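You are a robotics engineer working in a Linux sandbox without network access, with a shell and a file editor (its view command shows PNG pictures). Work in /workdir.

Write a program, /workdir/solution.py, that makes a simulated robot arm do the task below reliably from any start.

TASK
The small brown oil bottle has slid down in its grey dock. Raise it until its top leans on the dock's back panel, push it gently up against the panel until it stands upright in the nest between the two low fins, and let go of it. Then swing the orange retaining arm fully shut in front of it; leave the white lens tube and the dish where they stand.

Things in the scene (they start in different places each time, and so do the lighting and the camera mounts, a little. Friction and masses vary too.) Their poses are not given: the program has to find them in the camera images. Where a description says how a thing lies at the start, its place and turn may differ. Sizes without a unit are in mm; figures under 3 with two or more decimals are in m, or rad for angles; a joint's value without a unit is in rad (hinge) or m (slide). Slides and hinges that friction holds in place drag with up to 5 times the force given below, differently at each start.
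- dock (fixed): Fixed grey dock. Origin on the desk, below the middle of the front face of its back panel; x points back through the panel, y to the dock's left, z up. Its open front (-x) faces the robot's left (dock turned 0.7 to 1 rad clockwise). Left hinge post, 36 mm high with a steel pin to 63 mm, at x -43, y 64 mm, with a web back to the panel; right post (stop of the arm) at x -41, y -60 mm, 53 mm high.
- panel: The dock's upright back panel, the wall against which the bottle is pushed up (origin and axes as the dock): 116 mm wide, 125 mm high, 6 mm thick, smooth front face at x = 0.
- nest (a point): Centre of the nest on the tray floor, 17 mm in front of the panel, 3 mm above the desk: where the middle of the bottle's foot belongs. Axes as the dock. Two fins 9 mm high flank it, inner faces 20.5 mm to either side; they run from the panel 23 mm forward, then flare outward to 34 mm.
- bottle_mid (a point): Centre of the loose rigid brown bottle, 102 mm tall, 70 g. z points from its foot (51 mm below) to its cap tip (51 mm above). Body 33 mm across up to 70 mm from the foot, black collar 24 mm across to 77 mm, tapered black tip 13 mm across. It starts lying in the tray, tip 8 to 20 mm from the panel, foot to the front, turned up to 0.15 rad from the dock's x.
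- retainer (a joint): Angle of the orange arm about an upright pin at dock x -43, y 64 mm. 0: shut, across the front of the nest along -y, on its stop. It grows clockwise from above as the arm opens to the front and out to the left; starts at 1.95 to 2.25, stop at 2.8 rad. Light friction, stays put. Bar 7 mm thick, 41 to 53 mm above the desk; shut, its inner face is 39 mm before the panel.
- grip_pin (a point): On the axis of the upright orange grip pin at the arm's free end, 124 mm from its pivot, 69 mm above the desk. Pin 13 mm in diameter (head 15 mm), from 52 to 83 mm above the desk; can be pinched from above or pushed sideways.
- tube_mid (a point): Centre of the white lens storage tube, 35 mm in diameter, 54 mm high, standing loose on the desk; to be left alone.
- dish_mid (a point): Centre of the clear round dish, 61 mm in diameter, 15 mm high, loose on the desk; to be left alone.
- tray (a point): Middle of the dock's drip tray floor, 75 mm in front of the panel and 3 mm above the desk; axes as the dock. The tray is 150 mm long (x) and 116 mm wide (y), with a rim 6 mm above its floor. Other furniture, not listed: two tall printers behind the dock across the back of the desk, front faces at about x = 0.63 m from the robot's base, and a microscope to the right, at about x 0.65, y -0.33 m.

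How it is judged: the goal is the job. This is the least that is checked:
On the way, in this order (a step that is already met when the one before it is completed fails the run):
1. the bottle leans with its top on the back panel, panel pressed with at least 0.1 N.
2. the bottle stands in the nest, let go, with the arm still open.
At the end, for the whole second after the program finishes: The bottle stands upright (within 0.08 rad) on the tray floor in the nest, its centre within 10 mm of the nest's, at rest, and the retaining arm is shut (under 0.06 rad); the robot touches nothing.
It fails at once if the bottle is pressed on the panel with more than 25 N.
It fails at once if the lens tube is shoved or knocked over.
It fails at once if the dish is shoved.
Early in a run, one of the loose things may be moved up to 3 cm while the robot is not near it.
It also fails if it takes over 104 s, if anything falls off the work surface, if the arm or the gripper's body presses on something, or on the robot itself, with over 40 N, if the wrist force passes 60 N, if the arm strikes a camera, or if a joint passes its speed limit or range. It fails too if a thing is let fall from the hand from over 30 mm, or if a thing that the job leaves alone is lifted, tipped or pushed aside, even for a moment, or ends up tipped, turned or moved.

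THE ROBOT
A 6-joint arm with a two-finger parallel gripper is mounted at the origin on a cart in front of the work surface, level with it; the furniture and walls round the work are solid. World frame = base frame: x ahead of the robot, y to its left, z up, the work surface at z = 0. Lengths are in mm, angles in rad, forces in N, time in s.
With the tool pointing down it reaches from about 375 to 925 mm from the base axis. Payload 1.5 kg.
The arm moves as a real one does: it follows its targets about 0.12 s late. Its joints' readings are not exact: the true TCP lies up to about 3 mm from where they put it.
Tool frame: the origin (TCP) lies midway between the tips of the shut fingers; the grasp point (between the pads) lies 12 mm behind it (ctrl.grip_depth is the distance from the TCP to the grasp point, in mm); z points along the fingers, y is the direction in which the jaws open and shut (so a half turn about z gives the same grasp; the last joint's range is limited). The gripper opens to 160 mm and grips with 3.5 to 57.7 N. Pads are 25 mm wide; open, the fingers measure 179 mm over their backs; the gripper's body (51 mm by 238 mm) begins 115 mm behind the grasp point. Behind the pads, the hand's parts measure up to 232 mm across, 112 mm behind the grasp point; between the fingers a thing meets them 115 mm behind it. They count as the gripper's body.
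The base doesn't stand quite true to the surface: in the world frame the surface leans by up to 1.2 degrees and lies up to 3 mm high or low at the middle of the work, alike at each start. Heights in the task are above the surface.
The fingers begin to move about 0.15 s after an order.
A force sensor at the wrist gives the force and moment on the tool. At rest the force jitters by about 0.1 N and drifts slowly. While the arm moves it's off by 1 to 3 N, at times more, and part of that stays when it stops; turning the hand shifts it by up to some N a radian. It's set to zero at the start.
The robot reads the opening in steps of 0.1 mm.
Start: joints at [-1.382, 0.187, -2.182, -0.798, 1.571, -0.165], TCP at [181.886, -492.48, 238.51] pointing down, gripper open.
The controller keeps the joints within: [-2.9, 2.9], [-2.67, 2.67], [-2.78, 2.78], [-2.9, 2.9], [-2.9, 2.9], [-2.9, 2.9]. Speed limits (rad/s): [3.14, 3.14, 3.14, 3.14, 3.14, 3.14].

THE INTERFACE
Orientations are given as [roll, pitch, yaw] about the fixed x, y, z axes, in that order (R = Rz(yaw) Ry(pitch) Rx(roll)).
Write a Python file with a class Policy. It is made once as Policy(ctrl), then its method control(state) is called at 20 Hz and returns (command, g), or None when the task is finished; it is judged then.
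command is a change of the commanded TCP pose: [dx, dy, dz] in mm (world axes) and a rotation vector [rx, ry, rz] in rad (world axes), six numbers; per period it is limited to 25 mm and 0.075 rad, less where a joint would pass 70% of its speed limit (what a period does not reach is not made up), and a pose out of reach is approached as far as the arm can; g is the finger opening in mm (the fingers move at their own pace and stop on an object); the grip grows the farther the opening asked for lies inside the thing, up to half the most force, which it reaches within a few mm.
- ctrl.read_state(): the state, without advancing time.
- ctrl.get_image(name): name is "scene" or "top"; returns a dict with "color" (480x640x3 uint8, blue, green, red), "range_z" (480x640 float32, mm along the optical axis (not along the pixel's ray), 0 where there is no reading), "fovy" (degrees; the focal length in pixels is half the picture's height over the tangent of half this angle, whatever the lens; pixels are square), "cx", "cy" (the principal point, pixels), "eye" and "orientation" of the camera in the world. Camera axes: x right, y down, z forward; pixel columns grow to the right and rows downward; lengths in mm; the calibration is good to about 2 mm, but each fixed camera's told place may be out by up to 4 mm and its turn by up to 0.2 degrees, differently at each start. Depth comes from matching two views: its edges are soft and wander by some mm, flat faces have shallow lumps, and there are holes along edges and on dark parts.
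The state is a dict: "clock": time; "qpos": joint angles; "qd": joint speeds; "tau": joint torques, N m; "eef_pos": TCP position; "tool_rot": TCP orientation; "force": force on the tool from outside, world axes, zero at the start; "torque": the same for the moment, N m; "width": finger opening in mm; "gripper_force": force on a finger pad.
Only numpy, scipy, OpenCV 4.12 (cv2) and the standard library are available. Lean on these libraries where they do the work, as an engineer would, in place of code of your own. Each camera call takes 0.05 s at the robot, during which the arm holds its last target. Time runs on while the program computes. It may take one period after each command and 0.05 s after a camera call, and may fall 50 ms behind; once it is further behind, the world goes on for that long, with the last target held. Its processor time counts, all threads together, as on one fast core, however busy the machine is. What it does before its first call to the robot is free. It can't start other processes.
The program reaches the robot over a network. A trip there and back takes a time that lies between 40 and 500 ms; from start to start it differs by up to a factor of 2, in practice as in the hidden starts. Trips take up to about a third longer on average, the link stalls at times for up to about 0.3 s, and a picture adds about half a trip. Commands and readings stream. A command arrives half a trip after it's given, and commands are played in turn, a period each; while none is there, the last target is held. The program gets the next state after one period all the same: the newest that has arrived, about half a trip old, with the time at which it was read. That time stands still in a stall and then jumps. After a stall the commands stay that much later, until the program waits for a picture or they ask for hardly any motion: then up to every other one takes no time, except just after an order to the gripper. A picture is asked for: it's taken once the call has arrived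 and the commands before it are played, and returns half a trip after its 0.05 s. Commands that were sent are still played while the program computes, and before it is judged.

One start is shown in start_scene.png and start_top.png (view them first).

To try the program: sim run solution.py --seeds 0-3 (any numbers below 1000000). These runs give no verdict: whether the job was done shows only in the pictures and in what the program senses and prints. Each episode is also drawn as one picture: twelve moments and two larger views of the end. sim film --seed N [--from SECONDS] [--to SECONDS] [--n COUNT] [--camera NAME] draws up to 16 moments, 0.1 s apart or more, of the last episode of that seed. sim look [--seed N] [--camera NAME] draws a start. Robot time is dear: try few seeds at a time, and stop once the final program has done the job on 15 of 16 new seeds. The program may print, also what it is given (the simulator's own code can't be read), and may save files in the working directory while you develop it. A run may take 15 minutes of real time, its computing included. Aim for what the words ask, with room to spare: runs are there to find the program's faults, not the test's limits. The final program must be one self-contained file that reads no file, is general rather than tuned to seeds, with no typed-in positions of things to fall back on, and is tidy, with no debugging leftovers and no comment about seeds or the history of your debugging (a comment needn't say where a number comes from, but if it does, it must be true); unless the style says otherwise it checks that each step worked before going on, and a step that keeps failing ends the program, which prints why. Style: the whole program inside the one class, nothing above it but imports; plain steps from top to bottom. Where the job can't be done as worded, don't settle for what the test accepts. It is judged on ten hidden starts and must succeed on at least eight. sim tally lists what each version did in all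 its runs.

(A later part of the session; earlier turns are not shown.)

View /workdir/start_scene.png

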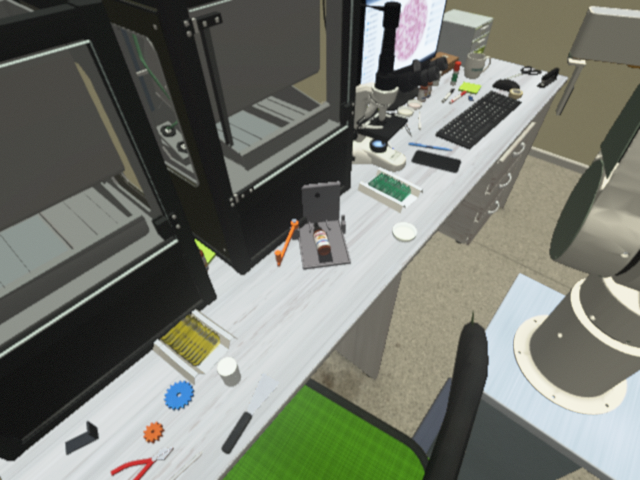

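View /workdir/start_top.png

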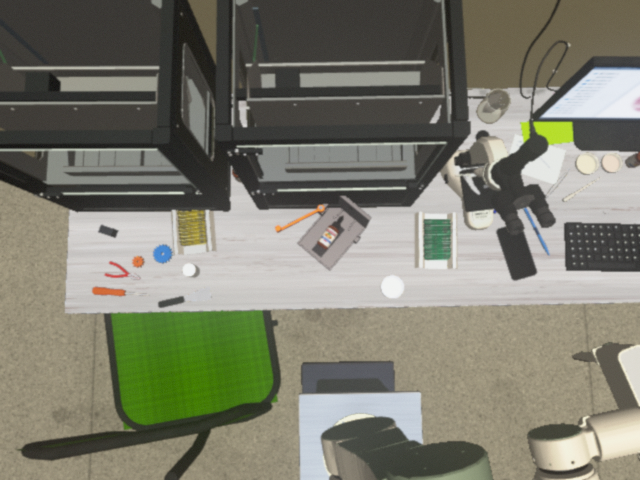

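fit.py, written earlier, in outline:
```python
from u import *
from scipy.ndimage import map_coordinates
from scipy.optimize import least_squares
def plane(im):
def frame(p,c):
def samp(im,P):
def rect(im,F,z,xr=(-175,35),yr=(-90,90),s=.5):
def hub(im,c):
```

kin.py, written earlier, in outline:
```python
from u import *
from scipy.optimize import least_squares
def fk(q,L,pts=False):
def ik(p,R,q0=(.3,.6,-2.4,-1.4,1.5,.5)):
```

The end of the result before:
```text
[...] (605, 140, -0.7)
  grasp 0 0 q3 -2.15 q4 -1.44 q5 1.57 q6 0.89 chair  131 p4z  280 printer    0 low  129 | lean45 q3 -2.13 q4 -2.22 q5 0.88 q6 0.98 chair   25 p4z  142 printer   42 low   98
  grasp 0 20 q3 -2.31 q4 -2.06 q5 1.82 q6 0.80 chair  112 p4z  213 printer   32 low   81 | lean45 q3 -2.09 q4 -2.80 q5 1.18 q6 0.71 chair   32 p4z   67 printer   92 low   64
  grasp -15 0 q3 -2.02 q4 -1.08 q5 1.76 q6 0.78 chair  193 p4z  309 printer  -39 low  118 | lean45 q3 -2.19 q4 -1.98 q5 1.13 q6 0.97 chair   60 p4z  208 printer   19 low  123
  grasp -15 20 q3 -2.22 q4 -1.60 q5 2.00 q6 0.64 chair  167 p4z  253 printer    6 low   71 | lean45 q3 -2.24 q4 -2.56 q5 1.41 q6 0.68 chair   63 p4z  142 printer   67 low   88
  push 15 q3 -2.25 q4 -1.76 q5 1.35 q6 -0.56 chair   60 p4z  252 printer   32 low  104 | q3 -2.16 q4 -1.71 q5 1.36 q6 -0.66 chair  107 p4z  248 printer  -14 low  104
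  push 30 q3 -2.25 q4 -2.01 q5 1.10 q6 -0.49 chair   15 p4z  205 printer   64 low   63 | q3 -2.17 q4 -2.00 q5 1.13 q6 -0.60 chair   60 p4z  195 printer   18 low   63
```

```bash
cd /workdir; cat > fit2.py <<'E'
from fit import *
from scipy.optimize import minimize
import time
def dockfit(im,c,p):
    g=cv2.cvtColor(im['color'],cv2.COLOR_BGR2GRAY).astype('f4'); g=cv2.GaussianBlur(g,(0,0),.7)
    o,R=frame(p,c); eye=(im['eye']-o)@R
    pts=[];nr=[]
    for a,b,n in [((-145,58),(-70,58),(0,1,0)),((-145,-58),(-60,-58),(0,-1,0)),((-150,-52),(-150,52),(-1,0,0))]:
        z=0 if (eye-[*a,0])@n>0 else 9
        pts.append(np.linspace([*a,z],[*b,z],30)); nr+= [n]*30
    for s in (1,-1):
        pts.append(np.linspace([0,28*s,3],[0,48*s,3],10)); nr+=[(-1,0,0)]*10
    pts=np.vstack(pts); nr=np.array(nr)
    def score(p):
        o,R=frame(p,c); a=proj(im,(pts+1.5*nr)@R.T+o); b=proj(im,(pts-1.5*nr)@R.T+o)
        return (map_coordinates(g,a.T[::-1],order=1)-map_coordinates(g,b.T[::-1],order=1)).mean()
    G=[p+[*(R[:2,:2]@[i,j]),0] for i in range(-12,13,3) for j in range(-12,13,3)]
    p=max(G,key=score)
    r=minimize(lambda q:-score(p+q*[1,1,.01]),np.zeros(3),method='Nelder-Mead',options=dict(initial_simplex=np.vstack([np.zeros(3),np.eye(3)*2]),xatol=.1,fatol=.05))
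    return p+r.x*[1,1,.01],-r.fun
def bfit(im,F):
    P=((cloud(im)-F[0])@F[1])[im['range_z']>0]
    P=P[(P[:,0]>-147)&(P[:,0]<-7)&(abs(P[:,1])<48)&(P[:,2]>14)&(P[:,2]<110)]
    m=P.mean(0); a=np.linalg.svd(P-m,full_matrices=False)[2][0]; a*=np.sign(a[0]+a[2])
    def res(x):
        a=np.array([1,x[2],0]); a/=np.linalg.norm(a); d=P-[x[0],x[1],19.5]; s=d@a; r=np.linalg.norm(d-s[:,None]*a,axis=1)
        return np.maximum(r-np.interp(s,[66,72,77,80,102],[16.5,12,12,6.5,5]),np.maximum(-s,s-102))
    r=least_squares(res,[m[0]-40,m[1],0],loss='soft_l1',f_scale=2)
    return r.x,len(P),np.std(r.fun)
def footc(im,F):
    X,Y=np.meshgrid(np.arange(-160,10.),np.arange(-55,56.),indexing='ij')
    c=samp(im,np.stack([X,Y,X*0+19.5],-1)@F[1].T+F[0]).astype('f4')
    br=(c[...,2]>1.35*c[...,1])&(c[...,2]>c[...,0]+25)&(c[...,2]<190)
    n,l,st,ce=cv2.connectedComponentsWithStats(br.astype('u1')); k=1+np.argmax(st[1:,4])
    return ce[k][::-1]+[-160,-55],st[k,4],c,br
if __name__=='__main__':
  P0=[[599.9,103.79,-0.72],[576.05,4.13,-0.83],[601.64,4.08,-0.99],[524.37,136.52,-0.99],[547.61,17.32,-0.98],[572.69,76.94,-0.74]]
  rows=[]
  for d,p in zip(load(),np.array(P0)):
    print(); col=[]
    for n in('top','scene'):
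      for im in d[n][:2]:
        c=plane(im); q,s=dockfit(im,c,p); F=frame(q,c); b=bfit(im,F); f=footc(im,F)
        P=((cloud(im)-F[0])@F[1]); m=(abs(P[...,0])<12)&(abs(P[...,1])<45)&(P[...,2]>40)&(P[...,2]<110)
        print(n,q*[1,1,100],round(s),'bottle',b[0]*[1,1,100],b[1],round(b[2],2),'foot',f[0],f[1],'panel',np.polyfit(P[m][:,1],P[m][:,0],1)*[100,1])
      col.append(rect(im,F,19.5))
      if n=='top': keep=col[-1]
      else:
        x=b[0]
        for I in col: cv2.line(I,(int(180-2*x[1]),int(70-2*x[0])),(int(180-2*(x[1]+102*x[2])),int(70-2*(x[0]+102))),(0,255,0),1)
    rows.append(np.vstack(col))
  cv2.imwrite('r.png',np.hstack(rows))
E
python3 fit2.py
```

View /workdir/r.png

```text

top [600.77 103.81 -71.64] 32 bottle [-129.69   -3.27    0.9 ] 364 2.8 foot [-58.86  -1.79] 280 panel [2.73 1.38]
top [600.92 103.95 -71.48] 32 bottle [-123.64    1.71   -5.83] 357 2.61 foot [-58.84  -1.88] 283 panel [0.53 1.66]
scene [605.7  100.28 -71.45] 39 bottle [-116.97   -0.23   -4.44] 398 1.66 foot [-116.52   -0.82] 767 panel [-0.38  1.03]
scene [605.54  99.94 -71.75] 39 bottle [-118.05    0.44   -3.23] 390 1.42 foot [-116.62   -0.92] 765 panel [0.42 0.22]

top [577.15   3.93 -82.49] 26 bottle [-126.19   -3.16   -2.14] 372 2.99 foot [-61.85  -5.63] 252 panel [1.94 0.52]
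top [577.1    3.9  -82.55] 26 bottle [-126.73    0.04   -8.87] 382 3.07 foot [-61.83  -5.5 ] 249 panel [-0.63  1.83]
scene [578.26   9.36 -83.4 ] 36 bottle [-118.09   -0.17   -9.69] 332 1.76 foot [-118.27   -1.74] 781 panel [-4.01  2.34]
scene [579.     9.98 -82.54] 36 bottle [-118.38   -0.45  -11.47] 348 1.64 foot [-118.42   -1.72] 785 panel [-2.19  1.86]

top [603.     3.59 -98.04] 30 bottle [-125.99    0.88   -8.38] 404 3.48 foot [-56.68  -2.56] 241 panel [-0.84  2.06]
top [602.73   3.48 -98.28] 30 bottle [-119.84   -1.58   -3.24] 396 4.66 foot [-113.37    2.26] 238 panel [-4.04  2.38]
scene [598.9    7.96 -97.  ] 35 bottle [-112.35    4.72  -13.29] 347 1.74 foot [-113.45    2.39] 854 panel [-1.66  1.26]
scene [598.92   7.92 -97.01] 35 bottle [-111.56    4.06  -11.48] 345 1.76 foot [-113.49    2.38] 855 panel [0.76 1.19]

top [523.91 136.58 -99.88] 34 bottle [-111.57    6.89    3.98] 372 2.59 foot [-54.52   8.59] 283 panel [2.89 1.41]
top [523.97 136.61 -99.9 ] 34 bottle [-112.31    8.25    3.12] 397 2.68 foot [-54.54   8.78] 278 panel [0.63 1.97]
scene [516.23 136.39 -99.65] 39 bottle [-110.58    5.22    8.47] 507 1.67 foot [-109.1    5.2] 516 panel [ 0.45 -0.05]
scene [517.18 136.92 -98.7 ] 39 bottle [-111.08    5.4     6.86] 510 1.75 foot [-109.21    5.24] 514 panel [-0.1   0.22]

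top [548.85  16.87 -97.79] 25 bottle [-123.99   -5.99    1.25] 400 2.9 foot [-55.73  -5.06] 250 panel [-2.6   2.73]
top [548.73  16.7  -98.02] 25 bottle [-123.97   -3.98   -2.99] 394 3.09 foot [-55.76  -5.06] 249 panel [-0.51  2.59]
scene [550.58  13.33 -97.26] 33 bottle [-111.63   -2.95  -10.19] 333 2.08 foot [-111.47   -1.5 ] 528 panel [1.2  2.33]
scene [550.59  13.34 -97.21] 33 bottle [-111.51   -3.61   -4.58] 330 1.82 foot [-111.5    -1.37] 519 panel [0.63 2.32]

top [574.27  75.9  -74.28] 20 bottle [-125.04    0.87   -3.48] 376 3.06 foot [-61.83  -1.33] 247 panel [-1.29 -0.49]
top [574.21  75.91 -74.27] 20 bottle [-129.18    4.01   -9.32] 357 2.92 foot [-61.87  -1.31] 244 panel [-3.3  -1.98]
scene [576.35  78.49 -73.47] 35 bottle [-118.82    1.84  -10.34] 407 1.71 foot [-119.01    0.81] 725 panel [0.37 0.82]
scene [576.46  78.58 -73.26] 35 bottle [-119.26    0.71   -6.58] 381 2.95 foot [-118.89    0.88] 723 panel [2.37 0.69]
```

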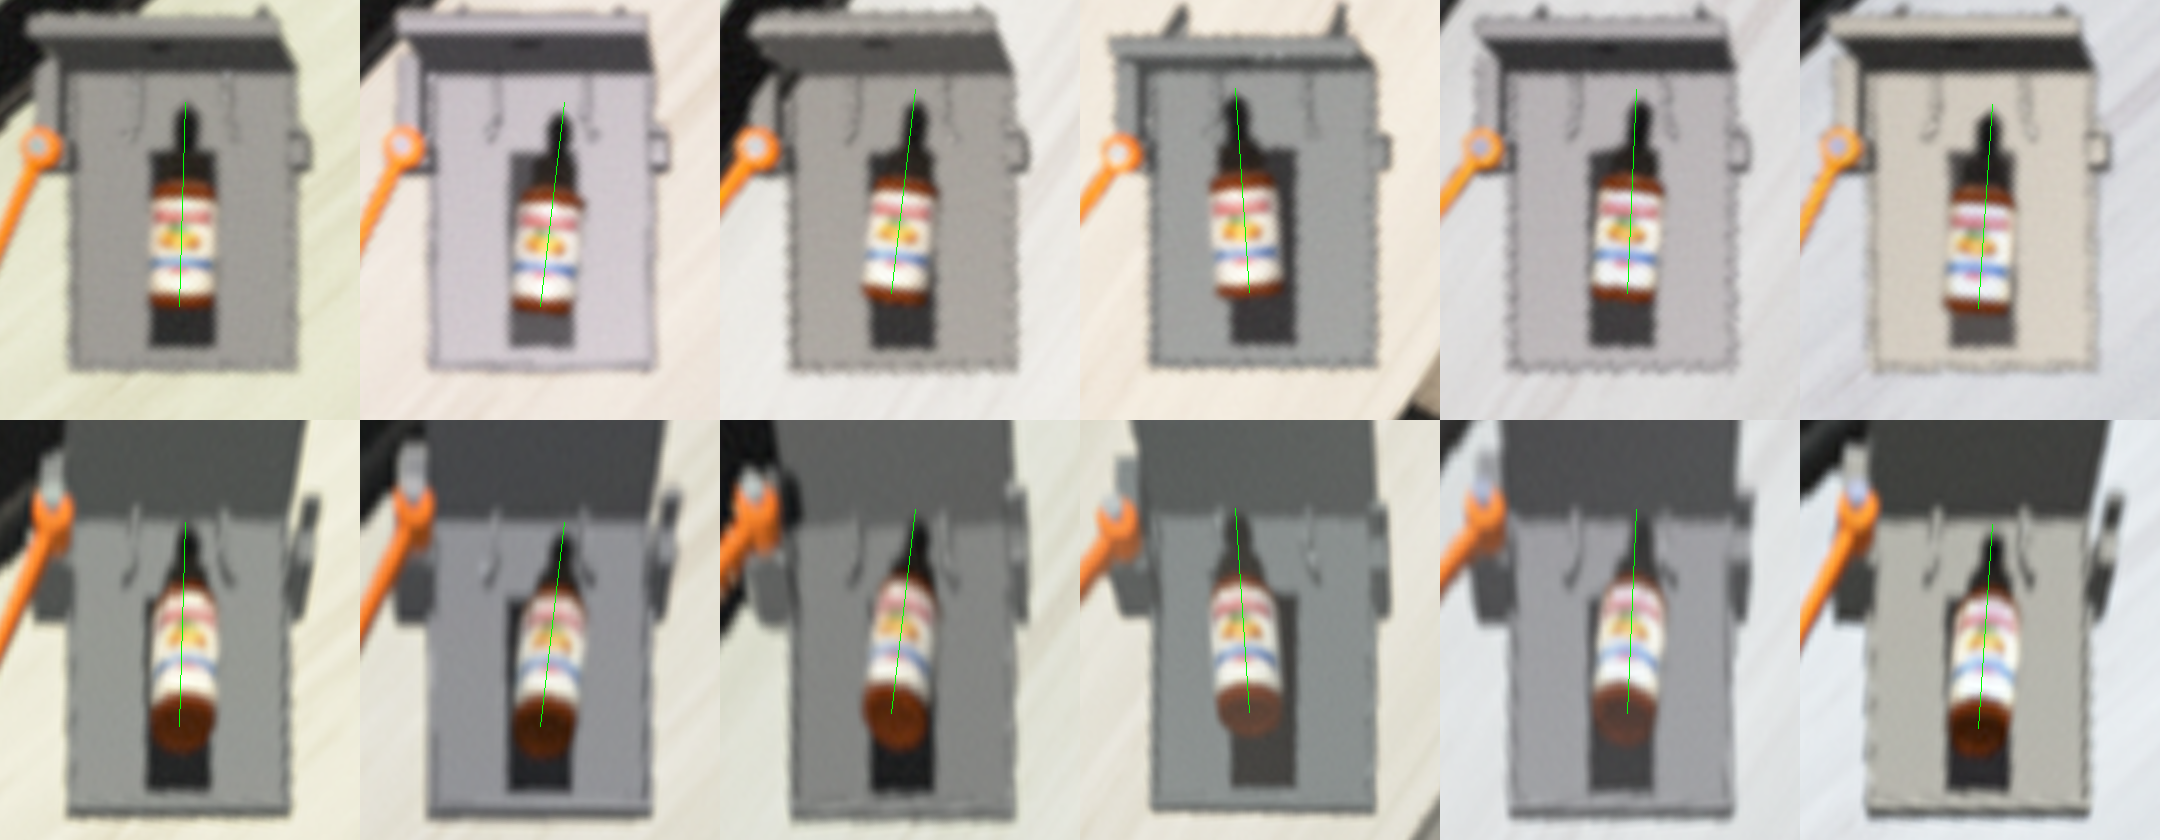

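```bash
cd /workdir; cat > solution.py <<'E'
import cv2
import numpy as np
from scipy.ndimage import map_coordinates
from scipy.optimize import minimize
from scipy.spatial.transform import Rotation


class Policy:
    """Stands the oil bottle up in its dock and shuts the retaining arm.

    The steps are generators that yield one command per control period.
    Lengths are in mm and angles in rad. Unless a name says otherwise, points
    and attitudes are in the dock's frame: x into the panel, y left, z up.
    """

    class Failure(Exception):
        """A step did not work; the message says why."""

    PERIOD = 0.05
    TRIES = 3

    # Sizes of the things.
    FLOOR = 3.0
    RADIUS, LENGTH, TIP_RADIUS = 16.5, 102.0, 4.0
    NEST_X = -17.0
    PIVOT = np.array([-43.0, 64.0, 0.0])
    ARM_LENGTH, BAR_HEIGHT, PIN_HEAD = 124.0, 47.0, 15.0
    PRINTER_X = 630.0  # world x that the gripper's body keeps short of

    # Sizes of the hand.
    FINGER, PAD_HALF = 9.5, 12.5
    BODY = np.array([[x, y, z] for x in (-25.5, 25.5) for y in (-119, 119) for z in (-124, -205)])
    DOWN = Rotation.from_euler("x", np.pi)

    # How the job is done.
    HOLD = 22.0                  # the bottle is held this far from its foot
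    STRADDLE = 47.0              # opening round the bottle
    HAND_TURN = np.radians(38)   # the hand turns this far; the panel turns the bottle further
    LEAN = np.radians(48)        # elevation at which the bottle is leant on the panel
    STEEP = np.radians(63)       # elevation up to which it is pushed between the pads
    PIN_LEVEL = 65.0             # height of the finger tips at the grip pin
    CAGE = 23.0                  # opening round the grip pin

    def __init__(self, ctrl):
        self.ctrl = ctrl
        self.state = None
        self.opening = self.STRADDLE
        self.steps = self.job()

    def control(self, state):
        self.state = state
        try:
            return next(self.steps, None)
        except self.Failure as why:
            print(f"Stopped: {why}")
            return None

    # ------------------------------------------------------------------ the job

    def job(self):
        yield from self.attempt(self.find_dock)
        yield from self.park()
        yield from self.attempt(self.stand_bottle)
        yield from self.attempt(self.shut_arm)
        self.check_bottle_in_nest()
        print("Done: the bottle stands in the nest and the arm is shut.")

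    def attempt(self, step):
        for tries_left in reversed(range(self.TRIES)):
            try:
                yield from step()
                return
            except self.Failure as why:
                if step != self.find_dock:
                    yield from self.withdraw()
                if not tries_left:
                    raise self.Failure(f"{step.__name__} failed {self.TRIES} times, last because {why}")
                print(f"Trying {step.__name__} again: {why}")

    def find_dock(self):
        """Fit the dock in each camera, and take the mean as its place for the robot."""
        top, scene = self.ctrl.get_image("top"), self.ctrl.get_image("scene")
        top_desk, scene_desk = self.fit_desk(top), self.fit_desk(scene)
        hub = self.find_hub(top, top_desk)
        guesses = [[*(hub - self.turn("z", yaw).apply(self.PIVOT)[:2]), yaw]
                   for yaw in np.arange(-1.1, -0.6, 0.02)]
        in_top = self.fit_dock(top, top_desk, guesses)
        guesses = [in_top + [dx, dy, 0] for dx in range(-12, 13, 3) for dy in range(-12, 13, 3)]
        in_scene = self.fit_dock(scene, scene_desk, guesses)
        if np.any(abs(in_top - in_scene) > [18, 18, 0.05]):
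            raise self.Failure("the cameras disagree about the dock")
        self.seen = {"top": self.dock_frame(in_top, top_desk), "scene": self.dock_frame(in_scene, scene_desk)}
        self.origin, self.axes = self.dock_frame((in_top + in_scene) / 2, (top_desk + 2 * scene_desk) / 3)
        self.yaw = (in_top[2] + in_scene[2]) / 2
        self.state = self.ctrl.read_state()
        self.world_pos = np.array(self.state["eef_pos"])
        self.world_rot = Rotation.from_euler("xyz", self.state["tool_rot"])
        yield from self.wait(self.PERIOD)

    def stand_bottle(self):
        if self.see_raised_bottle() is None:
            yield from self.grasp_bottle()
            yield from self.lean_bottle()
            yield from self.push_up_panel()
            yield from self.withdraw()
        yield from self.push_into_nest()
        yield from self.withdraw()
        self.check_bottle_in_nest()

    def grasp_bottle(self):
        """Straddle the lying bottle near its foot, feel for the tray floor and pinch."""
        foot, heading = self.see_lying_bottle()
        spot = foot + self.turn("z", heading).apply([self.HOLD, 0, 0])
        centred = spot * [1, 0, 1]
        # Leaning the hand over the panel spares the wrist later on; near the
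        # printers it stays upright and rolls about the bottle instead.
        leans = [(pitch, 0) for pitch in np.arange(-0.26, 0, 0.02)]
        rolls = [(0, roll) for roll in np.arange(0, 0.47, 0.02)]
        for self.pitch, self.roll in leans + rolls:
            rot = self.turn("z", heading) * self.bottle_attitude(0, self.roll)
            up = (self.turn("z", heading) * self.turn("x", self.roll)).apply([0, 0, 1])
            if self.clears_printers(spot, rot) and self.clears_printers(centred, self.bottle_attitude(0, self.roll)):
                break
        tips = rot.apply([[x, y, 0] for x in (-self.PAD_HALF, self.PAD_HALF)
                          for y in (-self.STRADDLE / 2 - self.FINGER, self.STRADDLE / 2 + self.FINGER)])
        drop = -tips[:, 2].min()
        on_floor = spot - up * (self.RADIUS - drop) / up[2]

        self.opening = self.STRADDLE
        yield from self.move(on_floor + 135 * up, rot)
        yield from self.move(on_floor + 50 * up, rot)
        if np.linalg.norm(self.see_foot(foot[2]) - foot) > 3:
            raise self.Failure("the bottle has moved")
        yield from self.move(on_floor + 7 * up, rot, speed=60, limit=8)
        touch = yield from self.feel(-up, 16, "the tray floor")
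        self.shift_dock([0, 0, touch[2] - drop - self.FLOOR])
        yield from self.move(on_floor + 1.0 * up, rot)
        yield from self.pinch(2 * self.RADIUS, "the bottle")
        self.held = rot.inv().apply(spot - self.pos)

        # The held foot shows the camera where the robot's idea of the centre line lies.
        yield from self.carry(spot + [0, 0, 6], rot)
        yield from self.carry(centred + [0, 0, 6], self.bottle_attitude(0, self.roll))
        aside = self.see_foot(foot[2] + 6)[1]
        if abs(aside) > 12:
            raise self.Failure("the bottle did not come with the hand")
        self.shift_dock([0, -aside, 0])

    def lean_bottle(self):
        """Raise the bottle, bring its top to the panel and let it lean there."""
        for roll in np.arange(0, 0.6, 0.02):
            rot = self.bottle_attitude(self.STEEP, roll)
            if self.clears_printers(self.leaning_spot(self.STEEP, 0) - rot.apply(self.held), rot):
                break
        self.roll = roll
        rot = self.bottle_attitude(self.HAND_TURN, self.roll)
        raised = self.leaning_spot(self.HAND_TURN, 4)
        yield from self.carry([self.pos[0] + self.rot.apply(self.held)[0], 0, raised[2]], rot, turn_rate=0.4)
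        yield from self.carry(raised - [5, 0, 0], rot)
        yield from self.slide_up_to(self.LEAN)
        yield from self.let_go(2 * self.RADIUS + 4)

    def push_up_panel(self):
        """Push the foot on, lightly pinched, so that the top slides up the panel."""
        yield from self.pinch(2 * self.RADIUS, "the leaning bottle")
        self.held = self.rot.inv().apply(self.leaning_spot(self.LEAN, 0) - self.pos)
        yield from self.carry(self.leaning_spot(self.LEAN, 2), self.rot)
        yield from self.slide_up_to(self.STEEP)
        yield from self.let_go(self.STRADDLE)

    def slide_up_to(self, elevation):
        """Let the panel turn the bottle between the pads, then set its foot down."""
        rot = self.bottle_attitude(elevation, self.roll)
        yield from self.carry(self.leaning_spot(elevation, 3), rot, speed=10, limit=12)
        touch = yield from self.feel([0, 0, -1], 10, "the floor with the bottle's foot", force=1.2)
        yield from self.move(touch, rot)

    def push_into_nest(self):
        """Push the foot home with the back of a finger, which fits where the open hand does not."""
        bottle = self.see_raised_bottle()
        if bottle is None:
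            raise self.Failure("the bottle has fallen over")
        near_side, slope = bottle
        home = np.array([self.NEST_X + 0.5 - self.RADIUS, 0, 18])
        for tilt in np.arange(0.15, 0.7, 0.02):
            rot = self.turn("y", -tilt) * self.turn("z", np.pi / 2) * self.DOWN
            edge = self.turn("y", -tilt).apply([self.FINGER, 0, 0])
            if self.clears_printers(home - edge, rot):
                break
        level = max(home[2], self.FLOOR + 2 * self.RADIUS * np.sin(np.arctan(slope[0])) + 6)
        start = np.array([*(near_side + slope * level - [16, 0]), level])
        self.opening = 0
        yield from self.move(start - edge + [-10, 0, 125], rot)
        yield from self.move(start - edge, rot, speed=90, limit=8)
        yield from self.move(home - edge - [7, 0, 0], rot, speed=12, limit=8)
        touch = yield from self.feel([1, 0, 0], 16, "the panel through the bottle", force=2.5, lead=0.7)
        self.miss = (touch + edge - home)[0]
        yield from self.move(touch - [8, 0, 0], rot, speed=15, limit=np.inf)

    def shut_arm(self):
        """Draw the grip pin away from the printers, then push it round onto its stop."""
        angle = self.see_arm_angle()
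        free = self.yaw + np.pi * 3 / 2 - np.radians(140)
        pos, rot = self.pin_pose(angle, self.tilt_at_pin(angle))
        tilt, end_tilt = self.tilt_at_pin(angle), self.tilt_at_pin(0)
        toward_robot = self.axes.inv().apply([-1, 0, 0])
        short = np.clip(self.to_world(pos)[0] + self.PAD_HALF - self.PRINTER_X, 0, 5) * toward_robot
        self.opening = self.CAGE + 6
        yield from self.move(pos + short + [0, 0, 85] + 25 * toward_robot, rot)
        yield from self.move(pos + short + [0, 0, 30], rot)
        yield from self.move(pos + short, rot, speed=25, limit=6)
        if angle > free:
            yield from self.pinch(self.PIN_HEAD - 1, "the grip pin")
            yield from self.follow(lambda s: self.offset(self.pin_pose(angle + s * (free - angle), tilt), short),
                                   (angle - free) * self.ARM_LENGTH / 40)
            angle = free
        yield from self.let_go(self.CAGE)

        # Loosely caged, the pin is pushed by one pad and is free to find its own radius.
        last = 0.06 - (self.CAGE - self.PIN_HEAD) / 2 / self.ARM_LENGTH
        yield from self.move(*self.pin_pose(angle, tilt))
        yield from self.follow(lambda s: self.pin_pose(angle + s * (last - angle), tilt + s * (end_tilt - tilt)),
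                               abs(angle - last) * self.ARM_LENGTH / 50)
        touch = yield from self.feel([1, 0, 0], 16, "the arm's stop", force=4)
        yield from self.move(touch - [3, 0, 0], self.rot, limit=np.inf)
        yield from self.withdraw()
        angle = self.see_arm_angle()
        if angle > 0.035:
            raise self.Failure(f"the arm is still {angle:.2f} rad open")

    def check_bottle_in_nest(self):
        bottle = self.see_raised_bottle()
        if bottle is None:
            raise self.Failure("the bottle has fallen over")
        near_side, slope = bottle
        off = near_side + slope * 45 + [np.pi / 4 * self.RADIUS - self.NEST_X, 0]
        if np.linalg.norm(off) > 7 or np.linalg.norm(slope) > 0.13:
            raise self.Failure(f"the bottle is {off.round(1)} mm off the nest, with a slope of {slope.round(2)}")

    # ----------------------------------------------------------------- geometry

    @staticmethod
    def turn(axis, angle):
        return Rotation.from_euler(axis, angle)

    @staticmethod
    def offset(pose, shift):
        return pose[0] + shift, pose[1]

    @property
    def pos(self):
        return self.to_dock(self.world_pos)

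    @property
    def rot(self):
        return self.axes.inv() * self.world_rot

    def to_world(self, points):
        return self.origin + self.axes.apply(points)

    def to_dock(self, points):
        return self.axes.inv().apply(points - self.origin)

    def shift_dock(self, shift):
        self.origin = self.to_world(shift)

    def clears_printers(self, pos, rot):
        return self.to_world(pos + rot.apply(self.BODY))[:, 0].max() < self.PRINTER_X

    def bottle_attitude(self, elevation, roll):
        """Attitude of the hand that holds the bottle at this elevation, rolled about its axis."""
        slipped = max(0, elevation - self.HAND_TURN)
        return Rotation.from_euler("YXY", [-elevation, roll, slipped - self.pitch]) * self.DOWN

    def leaning_spot(self, elevation, lift):
        """The held point of a bottle whose tip is on the panel and whose foot is `lift` above the floor."""
        c, s = np.cos(elevation), np.sin(elevation)
        return np.array([-(self.LENGTH - self.HOLD) * c - self.TIP_RADIUS * s, 0,
                         self.FLOOR + lift + self.RADIUS * c + self.HOLD * s])

    def pin_pose(self, angle, tilt):
        """Hand at the grip pin, tilted toward the robot.

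        The jaws lie along the printers' front until that is the pin's direction
        of travel, and turn with the arm from there on.
        """
        pos = self.PIVOT + [-self.ARM_LENGTH * np.sin(angle), -self.ARM_LENGTH * np.cos(angle), self.PIN_LEVEL]
        world_yaw = max(0, self.yaw + np.pi / 2 - angle)
        return pos, self.axes.inv() * self.turn("y", -tilt) * self.turn("z", world_yaw) * self.DOWN

    def tilt_at_pin(self, angle):
        tilts = np.arange(0, 0.45, 0.02)
        spare = self.axes.inv().apply([8, 0, 0])
        return next((t for t in tilts if self.clears_printers(*self.offset(self.pin_pose(angle, t), spare))), tilts[-1])

    # ------------------------------------------------------------------- motion

    def command(self, pos, rot):
        world_pos, world_rot = self.to_world(pos), self.axes * rot
        change = np.r_[world_pos - self.world_pos, (world_rot * self.world_rot.inv()).as_rotvec()]
        self.world_pos, self.world_rot = world_pos, world_rot
        return change, self.opening

    def wait(self, seconds):
        for _ in range(round(seconds / self.PERIOD)):
            yield np.zeros(6), self.opening

    def follow(self, path, seconds, limit=20):
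        """Run smoothly along path(0..1) and let the arm catch up; give up on a force over `limit`."""
        count = max(4, int(np.ceil(seconds / self.PERIOD)))
        before = self.state["force"]
        for i in range(1, count + 25):
            if i > count and np.linalg.norm(self.state["eef_pos"] - self.world_pos) < 1.5:
                return
            if np.linalg.norm(self.state["force"]) > limit + np.linalg.norm(before):
                raise self.Failure("the hand ran into something")
            yield self.command(*path((1 - np.cos(np.pi * min(i / count, 1))) / 2))

    def move(self, pos, rot, speed=170, turn_rate=0.7, limit=20, point=(0, 0, 0)):
        """Take a point of the tool frame, by default the TCP, in a straight line to pos."""
        start, start_rot = self.pos + self.rot.apply(point), self.rot
        line, twist = pos - start, (rot * start_rot.inv()).as_rotvec()

        def path(s):
            now = Rotation.from_rotvec(s * twist) * start_rot
            return start + s * line - now.apply(point), now

        seconds = 0.2 + max(np.linalg.norm(line) / speed, np.linalg.norm(twist) / turn_rate)
        yield from self.follow(path, seconds, limit)

    def carry(self, spot, rot, speed=30, turn_rate=0.3, limit=12):
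        yield from self.move(np.array(spot), rot, speed, turn_rate, limit, self.held)
        if abs(self.state["width"] - 2 * self.RADIUS) > 3 or self.state["gripper_force"] < 1:
            raise self.Failure("the bottle slipped out of the hand")

    def feel(self, direction, reach, what, force=2.0, lead=1.0):
        """Creep until something pushes back, and return where the TCP was then.

        The target stays within `lead` of the last reading, which bounds the
        force however late the link is.
        """
        direction = np.array(direction, float)
        world_direction = self.axes.apply(direction)
        readings = []
        for _ in range(8):
            yield from self.wait(self.PERIOD)
            readings.append(self.state["force"])
        rest = np.mean(readings[4:], axis=0)
        start, rot, first_read = self.pos, self.rot, self.state["eef_pos"]
        sent = 0
        while sent < reach:
            reached = (self.state["eef_pos"] - first_read) @ world_direction
            if (rest - self.state["force"]) @ world_direction > force:
                return start + (reached - 0.2) * direction
            sent += np.clip(reached + lead - sent, 0.01, 0.15 * lead)
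            yield self.command(start + sent * direction, rot)
        raise self.Failure(f"the hand did not find {what}")

    def set_fingers(self, opening):
        self.opening = opening
        yield from self.wait(0.5)
        for _ in range(10):
            width, clock = self.state["width"], self.state["clock"]
            yield from self.wait(0.15)
            if self.state["clock"] > clock and abs(self.state["width"] - width) < 0.15:
                return

    def pinch(self, size, what):
        """Close on a thing with a light grip."""
        yield from self.set_fingers(size - 1.5)
        if abs(self.state["width"] - size) > 4 or self.state["gripper_force"] < 1:
            raise self.Failure(f"the fingers did not close on {what}")
        self.opening = self.state["width"] - 0.6
        yield from self.wait(0.3)

    def let_go(self, opening):
        yield from self.set_fingers(opening)

    def withdraw(self):
        """Let go of whatever is held, back out along the fingers and park."""
        if self.opening > 0 and self.state["gripper_force"] > 1:
            yield from self.let_go(self.state["width"] + 10)
        if self.pos[2] < 140:
            back = self.rot.apply([0, 0, -45])
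            yield from self.move(self.pos + back, self.rot, speed=70, limit=np.inf)
            yield from self.move([*self.pos[:2], 150], self.rot)
        yield from self.park()

    def park(self):
        """Wait over the desk's front edge, right of the dock, out of both cameras' way."""
        spot = self.to_dock(np.array([self.PRINTER_X - 190, self.origin[1] - 180, 180]))
        yield from self.move(spot, self.axes.inv() * self.DOWN, speed=220)

    # ------------------------------------------------------------------- vision

    @staticmethod
    def lens(image):
        focal = image["color"].shape[0] / 2 / np.tan(np.radians(image["fovy"]) / 2)
        return focal, np.array([image["cx"], image["cy"]]), Rotation.from_euler("xyz", image["orientation"]).as_matrix()

    def project(self, image, world_points):
        focal, centre, axes = self.lens(image)
        local = (world_points - image["eye"]) @ axes
        return local[..., :2] / local[..., 2:] * focal + centre

    def cloud(self, image):
        focal, centre, axes = self.lens(image)
        v, u = np.nonzero(image["range_z"])
        rays = np.c_[(np.c_[u, v] - centre) / focal, np.ones(len(u))]
        return rays * image["range_z"][v, u, None] @ axes.T + image["eye"]

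    def plan_view(self, image, frame, xs, ys, z):
        """The picture laid on a level plane of a frame: the 1 mm grid's points and their colours."""
        grid = np.stack(np.meshgrid(np.arange(*xs), np.arange(*ys), [z], indexing="ij"), -1)[:, :, 0].astype(float)
        pixels = self.project(image, grid @ frame[1].as_matrix().T + frame[0]).astype(np.float32)
        return grid, cv2.remap(image["color"], pixels, None, cv2.INTER_LINEAR)

    @staticmethod
    def orange(colour):
        return cv2.inRange(cv2.cvtColor(colour, cv2.COLOR_BGR2HSV), (7, 130, 140), (21, 255, 255))

    @staticmethod
    def brown(colour):
        blue, green, red = cv2.split(colour.astype(np.float32))
        return ((red > 1.35 * green) & (red > blue + 25) & (red < 190)).astype(np.uint8)

    @staticmethod
    def dock_frame(pose, desk):
        """Origin and axes of a frame at pose (x, y, yaw) on the desk plane z = desk . (x, y, 1)."""
        level = Rotation.from_rotvec([desk[1], -desk[0], 0])
        return np.array([pose[0], pose[1], desk @ [pose[0], pose[1], 1]]), level * Rotation.from_euler("z", pose[2])

    def fit_desk(self, image):
        points = self.cloud(image)[::3]
        x, y, z = points.T
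        points = points[(x > self.PRINTER_X - 230) & (x < self.PRINTER_X - 20) & (abs(y) < 400) & (abs(z) < 25)]
        if len(points) < 500:
            raise self.Failure("the desk is not in sight")
        terms, keep = np.c_[points[:, :2], np.ones(len(points))], np.ones(len(points), bool)
        for _ in range(6):
            desk = np.linalg.lstsq(terms[keep], points[keep, 2], rcond=None)[0]
            error = points[:, 2] - terms @ desk
            keep = abs(error) < 2 * error[keep].std() + 0.5
        return desk

    def find_hub(self, image, desk):
        """World x, y of the pivot: the right-hand end of the longest orange thing on the desk."""
        frame = self.dock_frame([0, 0, 0], desk)
        grid, colour = self.plan_view(image, frame, (380, 680), (-250, 450), self.BAR_HEIGHT + 5)
        count, labels, stats, _ = cv2.connectedComponentsWithStats(self.orange(colour))
        if count < 2 or stats[1:, cv2.CC_STAT_WIDTH].max() < 0.7 * self.ARM_LENGTH:
            raise self.Failure("the orange arm is not in sight")
        arm = grid[labels == 1 + stats[1:, cv2.CC_STAT_WIDTH].argmax()]
        return (frame[0] + frame[1].apply(arm[arm[:, 1] < arm[:, 1].min() + 20].mean(0)))[:2]

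    def fit_dock(self, image, desk, guesses):
        """World x, y and yaw that put the tray's outline and the panel's foot on the strongest edges."""
        grey = cv2.GaussianBlur(cv2.cvtColor(image["color"], cv2.COLOR_BGR2GRAY).astype(np.float32), (0, 0), 0.7)
        origin, axes = self.dock_frame(guesses[len(guesses) // 2], desk)
        eye = axes.inv().apply(image["eye"] - origin)
        points, to_bright = [], []
        for a, b, out in (((-145, 58), (-70, 58), (0, 1, 0)), ((-145, -58), (-60, -58), (0, -1, 0)),
                          ((-150, -52), (-150, 52), (-1, 0, 0))):
            z = 0 if (eye - [*a, 0]) @ out > 0 else 9  # the wall's foot if it faces the camera, else its top
            points += list(np.linspace([*a, z], [*b, z], 30))
            to_bright += [out] * 30
        for side in (1, -1):
            points += list(np.linspace([0, 28 * side, self.FLOOR], [0, 48 * side, self.FLOOR], 10))
            to_bright += [(-1, 0, 0)] * 10
        pairs = np.array(points) + np.multiply.outer([1.5, -1.5], to_bright)

        def contrast(pose):
            origin, axes = self.dock_frame(pose, desk)
            pixels = self.project(image, pairs @ axes.as_matrix().T + origin)
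            bright, dark = map_coordinates(grey, [pixels[..., 1], pixels[..., 0]], order=1)
            return np.mean(bright - dark)

        guess, scale = np.array(max(guesses, key=contrast)), np.array([1, 1, 0.01])
        best = minimize(lambda step: -contrast(guess + step * scale), np.zeros(3), method="Nelder-Mead",
                        options={"initial_simplex": np.vstack([np.zeros(3), 2 * np.eye(3)]), "xatol": 0.1, "fatol": 0.05})
        if -best.fun < 6:
            raise self.Failure("the dock's outline is not in sight")
        return guess + best.x * scale

    def see_foot(self, height):
        """Centre of the lying bottle's foot, the largest brown patch for the scene camera."""
        grid, colour = self.plan_view(self.ctrl.get_image("scene"), self.seen["scene"], (-180, -50), (-60, 61), height)
        count, labels, stats, _ = cv2.connectedComponentsWithStats(self.brown(colour))
        if count < 2 or stats[1:, cv2.CC_STAT_AREA].max() < 200:
            raise self.Failure("the bottle's foot is not in sight")
        return grid[labels == 1 + stats[1:, cv2.CC_STAT_AREA].argmax()].mean(0)

    def see_lying_bottle(self):
        """Foot and heading; from above, brown glass shows at both ends of the label."""
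        height = self.FLOOR + self.RADIUS
        grid, colour = self.plan_view(self.ctrl.get_image("top"), self.seen["top"], (-160, -15), (-54, 55), height)
        glass = grid[self.brown(colour) > 0][:, :2]
        if len(glass) < 150:
            raise self.Failure("the bottle is not in the tray")
        along = np.linalg.eigh(np.cov(glass.T))[1][:, 1]
        heading = np.arctan(along[1] / along[0])
        if abs(heading) > 0.6:
            raise self.Failure("the bottle lies across the tray")
        return self.see_foot(height), heading

    def see_raised_bottle(self):
        """The line (x, y) = near_side + slope * z along the body's visible side, or None if it lies."""
        origin, axes = self.seen["scene"]
        points = (self.cloud(self.ctrl.get_image("scene")) - origin) @ axes.as_matrix()
        x, y, z = points.T
        body = points[(x > -120) & (x < -9) & (abs(y) < 42) & (z > 22) & (z < 72)]
        x, y, z = body.T
        if np.sum(z > 55) < 25:
            return None
        side = body[abs(y - np.median(y)) < 22]
        slope, near_side = np.polyfit(side[:, 2], side[:, :2], 1)
        return near_side, slope

    def see_arm_angle(self):
        grid, colour = self.plan_view(self.ctrl.get_image("top"), self.seen["top"], (-170, 30), (-70, 190), self.BAR_HEIGHT)
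        spokes = grid[self.orange(colour) > 0] - self.PIVOT
        reach = np.hypot(spokes[:, 0], spokes[:, 1])
        bar = spokes[(reach > 50) & (reach < 108)]
        if len(bar) < 60:
            raise self.Failure("the orange arm is not in sight")
        return np.median(np.arctan2(-bar[:, 0], -bar[:, 1]))
E
cat > dev_tail.py <<'E'

import pickle, os, time
_P=Policy
np.set_printoptions(precision=2,suppress=True,linewidth=200)
class _C:
    def __init__(s,c): s.c=c; s.ims=[]
    def get_image(s,n):
        im=s.c.get_image(n); s.ims.append((n,im)); return im
    def read_state(s): return s.c.read_state()
class Policy(_P):
    def __init__(s,c):
        s.log=[]; s.tag=''; super().__init__(_C(c))
    def control(s,st):
        r=super().control(st)
        g=s.steps; names=[]
        while g is not None and hasattr(g,'gi_code'): names.append(g.gi_code.co_name); g=g.gi_yieldfrom
        if hasattr(s,'origin'): s.log.append((st,s.to_dock(st['eef_pos']),s.axes.inv().apply(st['force']),s.opening,'/'.join(names[2:]),s.pos))
        if r is None:
            pk={}
            for l in s.log:
                k='/'.join(l[4].split('/')[:2]) if l[4].startswith('stand') else l[4].split('/')[0]
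                pk[k]=max(pk.get(k,0),np.linalg.norm(l[2]))
            print('peaks',{k.split('/')[-1]:round(float(v),1) for k,v in pk.items()})
            fn='/workdir/d/run_%d_%d.pkl'%(s.seen['top'][0][0],s.seen['top'][0][1]); print(fn,'yaw %.2f'%s.yaw,'pitch/roll',round(getattr(s,'pitch',9),2),round(getattr(s,'roll',9),2),'miss',round(getattr(s,'miss',99),1))
            pickle.dump((s.log,s.ctrl.ims,s.seen),open(fn,'wb'))
        return r
def _wrap(n):
    f=getattr(_P,n)
    def w(s,*a):
        r=f(s,*a); print('  %.1f'%s.state['clock'],n,*( [np.round(x,3) for x in a] if n=='shift_dock' else [np.round(x,3).tolist() for x in r] if isinstance(r,tuple) else [r if r is None else np.round(r,3)])); return r
    setattr(Policy,n,w)
for n in('see_foot','see_lying_bottle','see_raised_bottle','see_arm_angle','shift_dock'): _wrap(n)
E
cat > mock.py <<'E'
# kinematic dry run: clearances of the planned path over the range of dock poses
from kin import *
import solution, itertools, sys
class M(solution.Policy):
    def find_dock(s):
        s.origin,s.axes=s.dock_frame(s.d,np.array([-.013,.006,4.5])); s.yaw=s.d[2]
        s.world_pos=np.array([181.886,-492.48,238.51]); s.world_rot=Ro.from_euler('xyz',[np.pi,0,-1.217]); s.n=0;s.na=0
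        yield from s.wait(.05)
    def see_raised_bottle(s):
        s.n+=1; return None if s.n==1 else (np.array([-75.,0]),np.array([.5,0])) if s.n==2 else (np.array([-30.,0]),np.zeros(2))
    def see_lying_bottle(s): return np.array([-110,0,19.5]),s.h
    def see_foot(s,h): return np.array([-110,0,h])
    def see_arm_angle(s): s.na+=1; return s.a if s.na==1 else 0
    def feel(s,d,r,w,**k):
        yield from s.move(s.pos+np.array(d)*(3 if 'foot' in w else 7),s.rot,speed=2.5); return s.pos
    def pinch(s,*a): s.opening=33; yield from s.wait(1)
for d,h in itertools.product([(515,-10,-1),(515,-10,-.7),(515,150,-1),(515,150,-.7),(560,150,-1),(560,150,-.7),(560,-10,-.7),(605,-10,-1),(605,-10,-.7),(605,150,-1),(605,150,-.7)],(-.15,)):
    m=M(None); m.d=np.array(d,float); m.h=h
    m.a=2.25
    while (m.d[:2]+Ro.from_euler('z',d[2]).apply(m.PIVOT+[-124*np.sin(m.a),-124*np.cos(m.a),0])[:2])[0]>640: m.a-=.01
    q=np.array([-1.382,.187,-2.182,-.798,1.571,-.165]); st=dict(force=np.zeros(3),eef_pos=np.zeros(3),width=33,gripper_force=5,clock=0); rec=[]; i=0; nm=[]
    import io,contextlib
    with contextlib.redirect_stdout(io.StringIO()):
     while (r:=m.control(st)) is not None:
        i+=1; st=dict(st,eef_pos=m.world_pos,clock=i*.05)
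        assert np.linalg.norm(r[0][:3])<25 and np.linalg.norm(r[0][3:])<.075,r
        if i%4: continue
        R=m.world_rot.as_matrix(); qo=q; q=ik(m.world_pos,R,q); J=fk(q,L,1)[2]; ax=np.array([-np.sin(q[0]),np.cos(q[0]),0])
        pts=np.vstack([np.linspace(J[3],J[3]+ax*15,3),np.linspace(J[3],J[4],8)]); ch=np.array([[175-.15*(y-240),y] for y in range(240,500,10)])
        C=m.BODY@R.T+m.world_pos
        rec.append([2.78+q[2],2.9-abs(q[3]),q[4],np.linalg.norm(pts[:,None,:2]-ch,axis=-1).min()-48,J[3][2],640-C[:,0].max(),C[:,2].min(),-abs(q-qo).max()/.2])
        g=m.steps; n=[]
        while g is not None: n.append(g.gi_code.co_name); g=g.gi_yieldfrom
        nm.append(n[3] if len(n)>3 and n[2]=='stand_bottle' else n[min(2,len(n)-1)])
    rec=np.array(rec); print(d,'T',i/20,'p/r %.2f %.2f'%(m.pitch,m.roll),' '.join('%s %.2f(%s)'%(k,v,nm[j][:6]) for k,v,j in zip('q3 q4 q5 chair p4z printer low qd'.split(),rec.min(0),rec.argmin(0))))
E
python3 mock.py
```

```text
(515, -10, -1) T 59.55 p/r -0.26 0.00 q3 0.16(shut_a) q4 0.75(lean_b) q5 1.21(lean_b) chair 65.65(lean_b) p4z 232.37(push_u) printer 28.14(grasp_) low 116.60(grasp_) qd -1.49(withdr)
(515, -10, -0.7) T 59.2 p/r -0.26 0.00 q3 0.09(shut_a) q4 0.34(lean_b) q5 1.30(lean_b) chair 68.21(shut_a) p4z 210.89(push_u) printer 49.89(grasp_) low 117.03(grasp_) qd -1.46(withdr)
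(515, 150, -1) T 60.15 p/r -0.26 0.00 q3 0.21(move) q4 1.16(push_u) q5 1.18(lean_b) chair 4.33(lean_b) p4z 258.81(push_u) printer 28.14(grasp_) low 117.56(grasp_) qd -1.50(withdr)
(515, 150, -0.7) T 59.8 p/r -0.26 0.00 q3 0.19(withdr) q4 0.83(lean_b) q5 1.22(lean_b) chair -4.31(lean_b) p4z 233.00(push_u) printer 49.89(grasp_) low 117.99(grasp_) qd -1.53(withdr)
(560, 150, -1) T 60.6 p/r 0.00 0.00 q3 0.21(move) q4 1.18(push_u) q5 0.92(lean_b) chair 18.93(withdr) p4z 218.77(push_u) printer 11.66(grasp_) low 99.14(push_u) qd -1.44(withdr)
(560, 150, -0.7) T 60.0 p/r -0.22 0.00 q3 0.21(move) q4 0.91(lean_b) q5 1.19(lean_b) chair 7.67(lean_b) p4z 222.02(push_u) printer 9.92(grasp_) low 119.16(grasp_) qd -1.44(withdr)
(560, -10, -0.7) T 59.4 p/r -0.22 0.00 q3 0.20(withdr) q4 0.49(lean_b) q5 1.27(lean_b) chair 81.36(lean_b) p4z 199.84(push_u) printer 9.92(grasp_) low 118.20(grasp_) qd -1.44(withdr)
(605, -10, -1) T 60.0 p/r 0.00 0.20 q3 0.17(grasp_) q4 0.43(lean_b) q5 1.07(lean_b) chair 64.67(lean_b) p4z 142.11(lean_b) printer 10.13(push_i) low 62.35(push_i) qd -1.53(withdr)
(605, -10, -0.7) T 59.85 p/r 0.00 0.00 q3 0.19(withdr) q4 0.37(lean_b) q5 1.10(lean_b) chair 69.15(lean_b) p4z 139.26(push_u) printer 9.08(grasp_) low 66.23(push_i) qd -1.67(withdr)
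(605, 150, -1) T 60.55 p/r 0.00 0.20 q3 0.21(move) q4 0.73(grasp_) q5 0.95(lean_b) chair 23.53(lean_b) p4z 175.21(lean_b) printer 10.12(push_i) low 63.31(push_i) qd -1.34(withdr)
(605, 150, -0.7) T 60.45 p/r 0.00 0.00 q3 0.21(move) q4 0.82(push_u) q5 0.98(lean_b) chair 10.49(lean_b) p4z 170.60(push_u) printer 9.08(grasp_) low 67.19(push_i) qd -1.34(withdr)
```

```bash
cd /workdir; cat > go.sh <<'E'
cat solution.py dev_tail.py > dev.py; sim run dev.py --seeds $1
E
cat > tr.py <<'E'
import pickle,sys,numpy as np
np.set_printoptions(precision=1,suppress=True,linewidth=200)
log=pickle.load(open(sys.argv[1],'rb'))[0]; a,b,k=float(sys.argv[2]),float(sys.argv[3]),int(sys.argv[4])
for st,p,f,g,n,c in log[::k]:
    if a<=st['clock']<=b: print('%.2f'%st['clock'],p,f,'g %.1f w %.1f gf %.1f'%(g,st['width'],st['gripper_force']),n.replace('stand_bottle/','')[:40])
E
sh go.sh 1
```

```text
seed 1: stopped at 104.01 s: out of time (104.01 s, 0.19 s of it while the program computed)
  peaks (forces smoothed over 0.04 s; joint_speed as a share of its limit): {'wrist_N': 13.48, 'joint_speed': 0.44}
  printed:
      4.3 see_raised_bottle None
      4.3 see_foot [-116.59   -0.82   19.5 ]
      4.3 see_lying_bottle [-116.586, -0.819, 19.5] -0.021
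      10.0 see_foot [-116.51   -0.84   19.5 ]
      15.1 shift_dock [0.   0.   1.17]
      20.7 see_foot [-116.36    0.97   25.5 ]
      20.7 shift_dock [ 0.   -0.97  0.  ]
      42.3 see_raised_bottle [-72.769, 2.33] [0.601, -0.013]
      65.1 see_raised_bottle [-32.62, 1.552] [0.136, -0.032]
    Trying stand_bottle again: the bottle is [3.5 0.1] mm off the nest, with a slope of [ 0.14 -0.03]
      66.8 see_raised_bottle [-32.619, -1.756] [0.147, 0.055]
      66.8 see_raised_bottle [-30.803, 2.539] [0.089, -0.031]
      86.4 see_raised_bottle [-32.277, 2.781] [0.137, -0.051]
    Trying stand_bottle again: the bottle is [3.9 0.5] mm off the nest, with a slope of [ 0.14 -0.05]
      88.2 see_raised_bottle [-33.244, 0.398] [0.136, 0.01]
      88.2 see_raised_bottle [-31.427, 0.025] [0.101, 0.002]
seed 1 drawn, picture: /workdir/pics/film_8_1.png
1 run
```

View /workdir/pics/film_8_1.png

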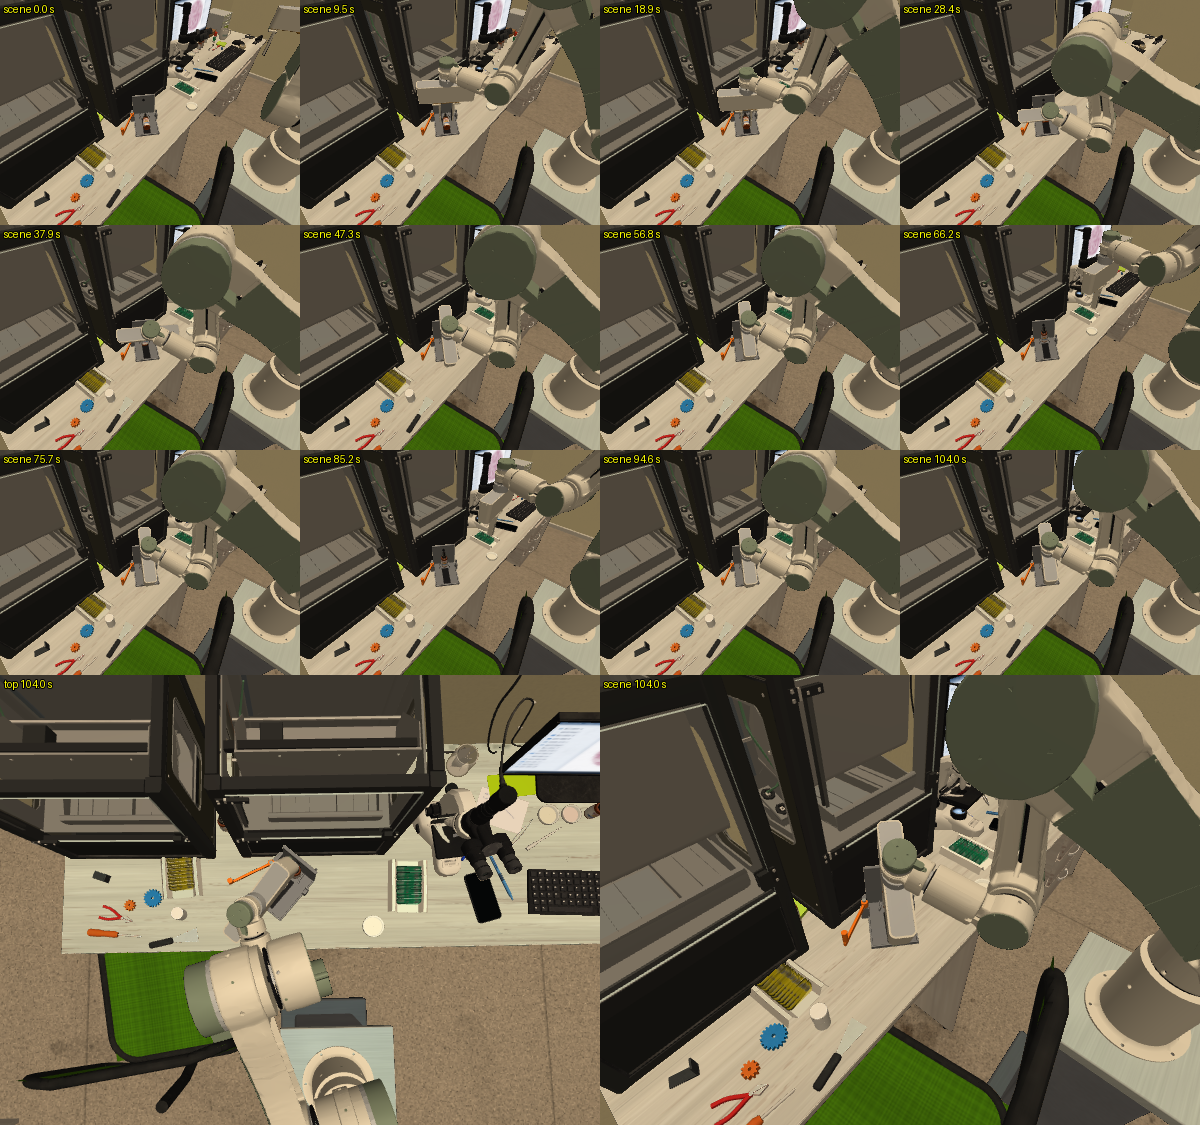

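```bash
cd /workdir; sed -i 's/np.linalg.norm(slope) > 0.13/np.linalg.norm(slope) > 0.25/' solution.py; sed -i 's/        if r is None:$/        if st["clock"]>102: r=None\n        if r is None:/' dev_tail.py; sh go.sh 1; python3 tr.py d/run_600_103.pkl 0 104 6
```

```text
seed 1: ran (97.21 s, 0.21 s of it while the program computed)
  peaks (forces smoothed over 0.04 s; joint_speed as a share of its limit): {'wrist_N': 13.41, 'joint_speed': 0.44}
  printed:
      4.3 see_raised_bottle None
      4.3 see_foot [-116.6    -0.76   19.5 ]
      4.3 see_lying_bottle [-116.602, -0.764, 19.5] -0.019
      10.0 see_foot [-116.53   -0.8    19.5 ]
      15.0 shift_dock [0.   0.   1.17]
      20.7 see_foot [-116.3     0.94   25.5 ]
      20.7 shift_dock [ 0.   -0.94  0.  ]
      43.0 see_raised_bottle [-74.132, 4.193] [0.615, -0.058]
      65.8 see_raised_bottle [-31.131, -0.298] [0.117, 0.009]
      65.8 see_arm_angle 2.007
      95.2 see_arm_angle -0.013
      95.2 see_raised_bottle [-45.277, 5.485] [0.286, -0.1]
    Stopped: the bottle is [-2.5  1. ] mm off the nest, with a slope of [ 0.29 -0.1 ]
    peaks {'find_dock': 0.0, 'move': 2.4, 'grasp_bottle': 13.3, 'lean_bottle': 11.7, 'push_up_panel': 12.9, 'withdraw': 3.0, 'push_into_nest': 6.7, 'shut_arm': 7.9, '': 0.4}
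    /workdir/d/run_600_104.pkl yaw -0.71 pitch/roll 0 0.0 miss 0.2
seed 1 drawn, picture: /workdir/pics/film_9_1.png
1 run
Traceback (most recent call last):
  File "/workdir/tr.py", line 3, in <module>
    log=pickle.load(open(sys.argv[1],'rb'))[0]; a,b,k=float(sys.argv[2]),float(sys.argv[3]),int(sys.argv[4])
                    ~~~~^^^^^^^^^^^^^^^^^^
FileNotFoundError: [Errno 2] No such file or directory: 'd/run_600_103.pkl'
```

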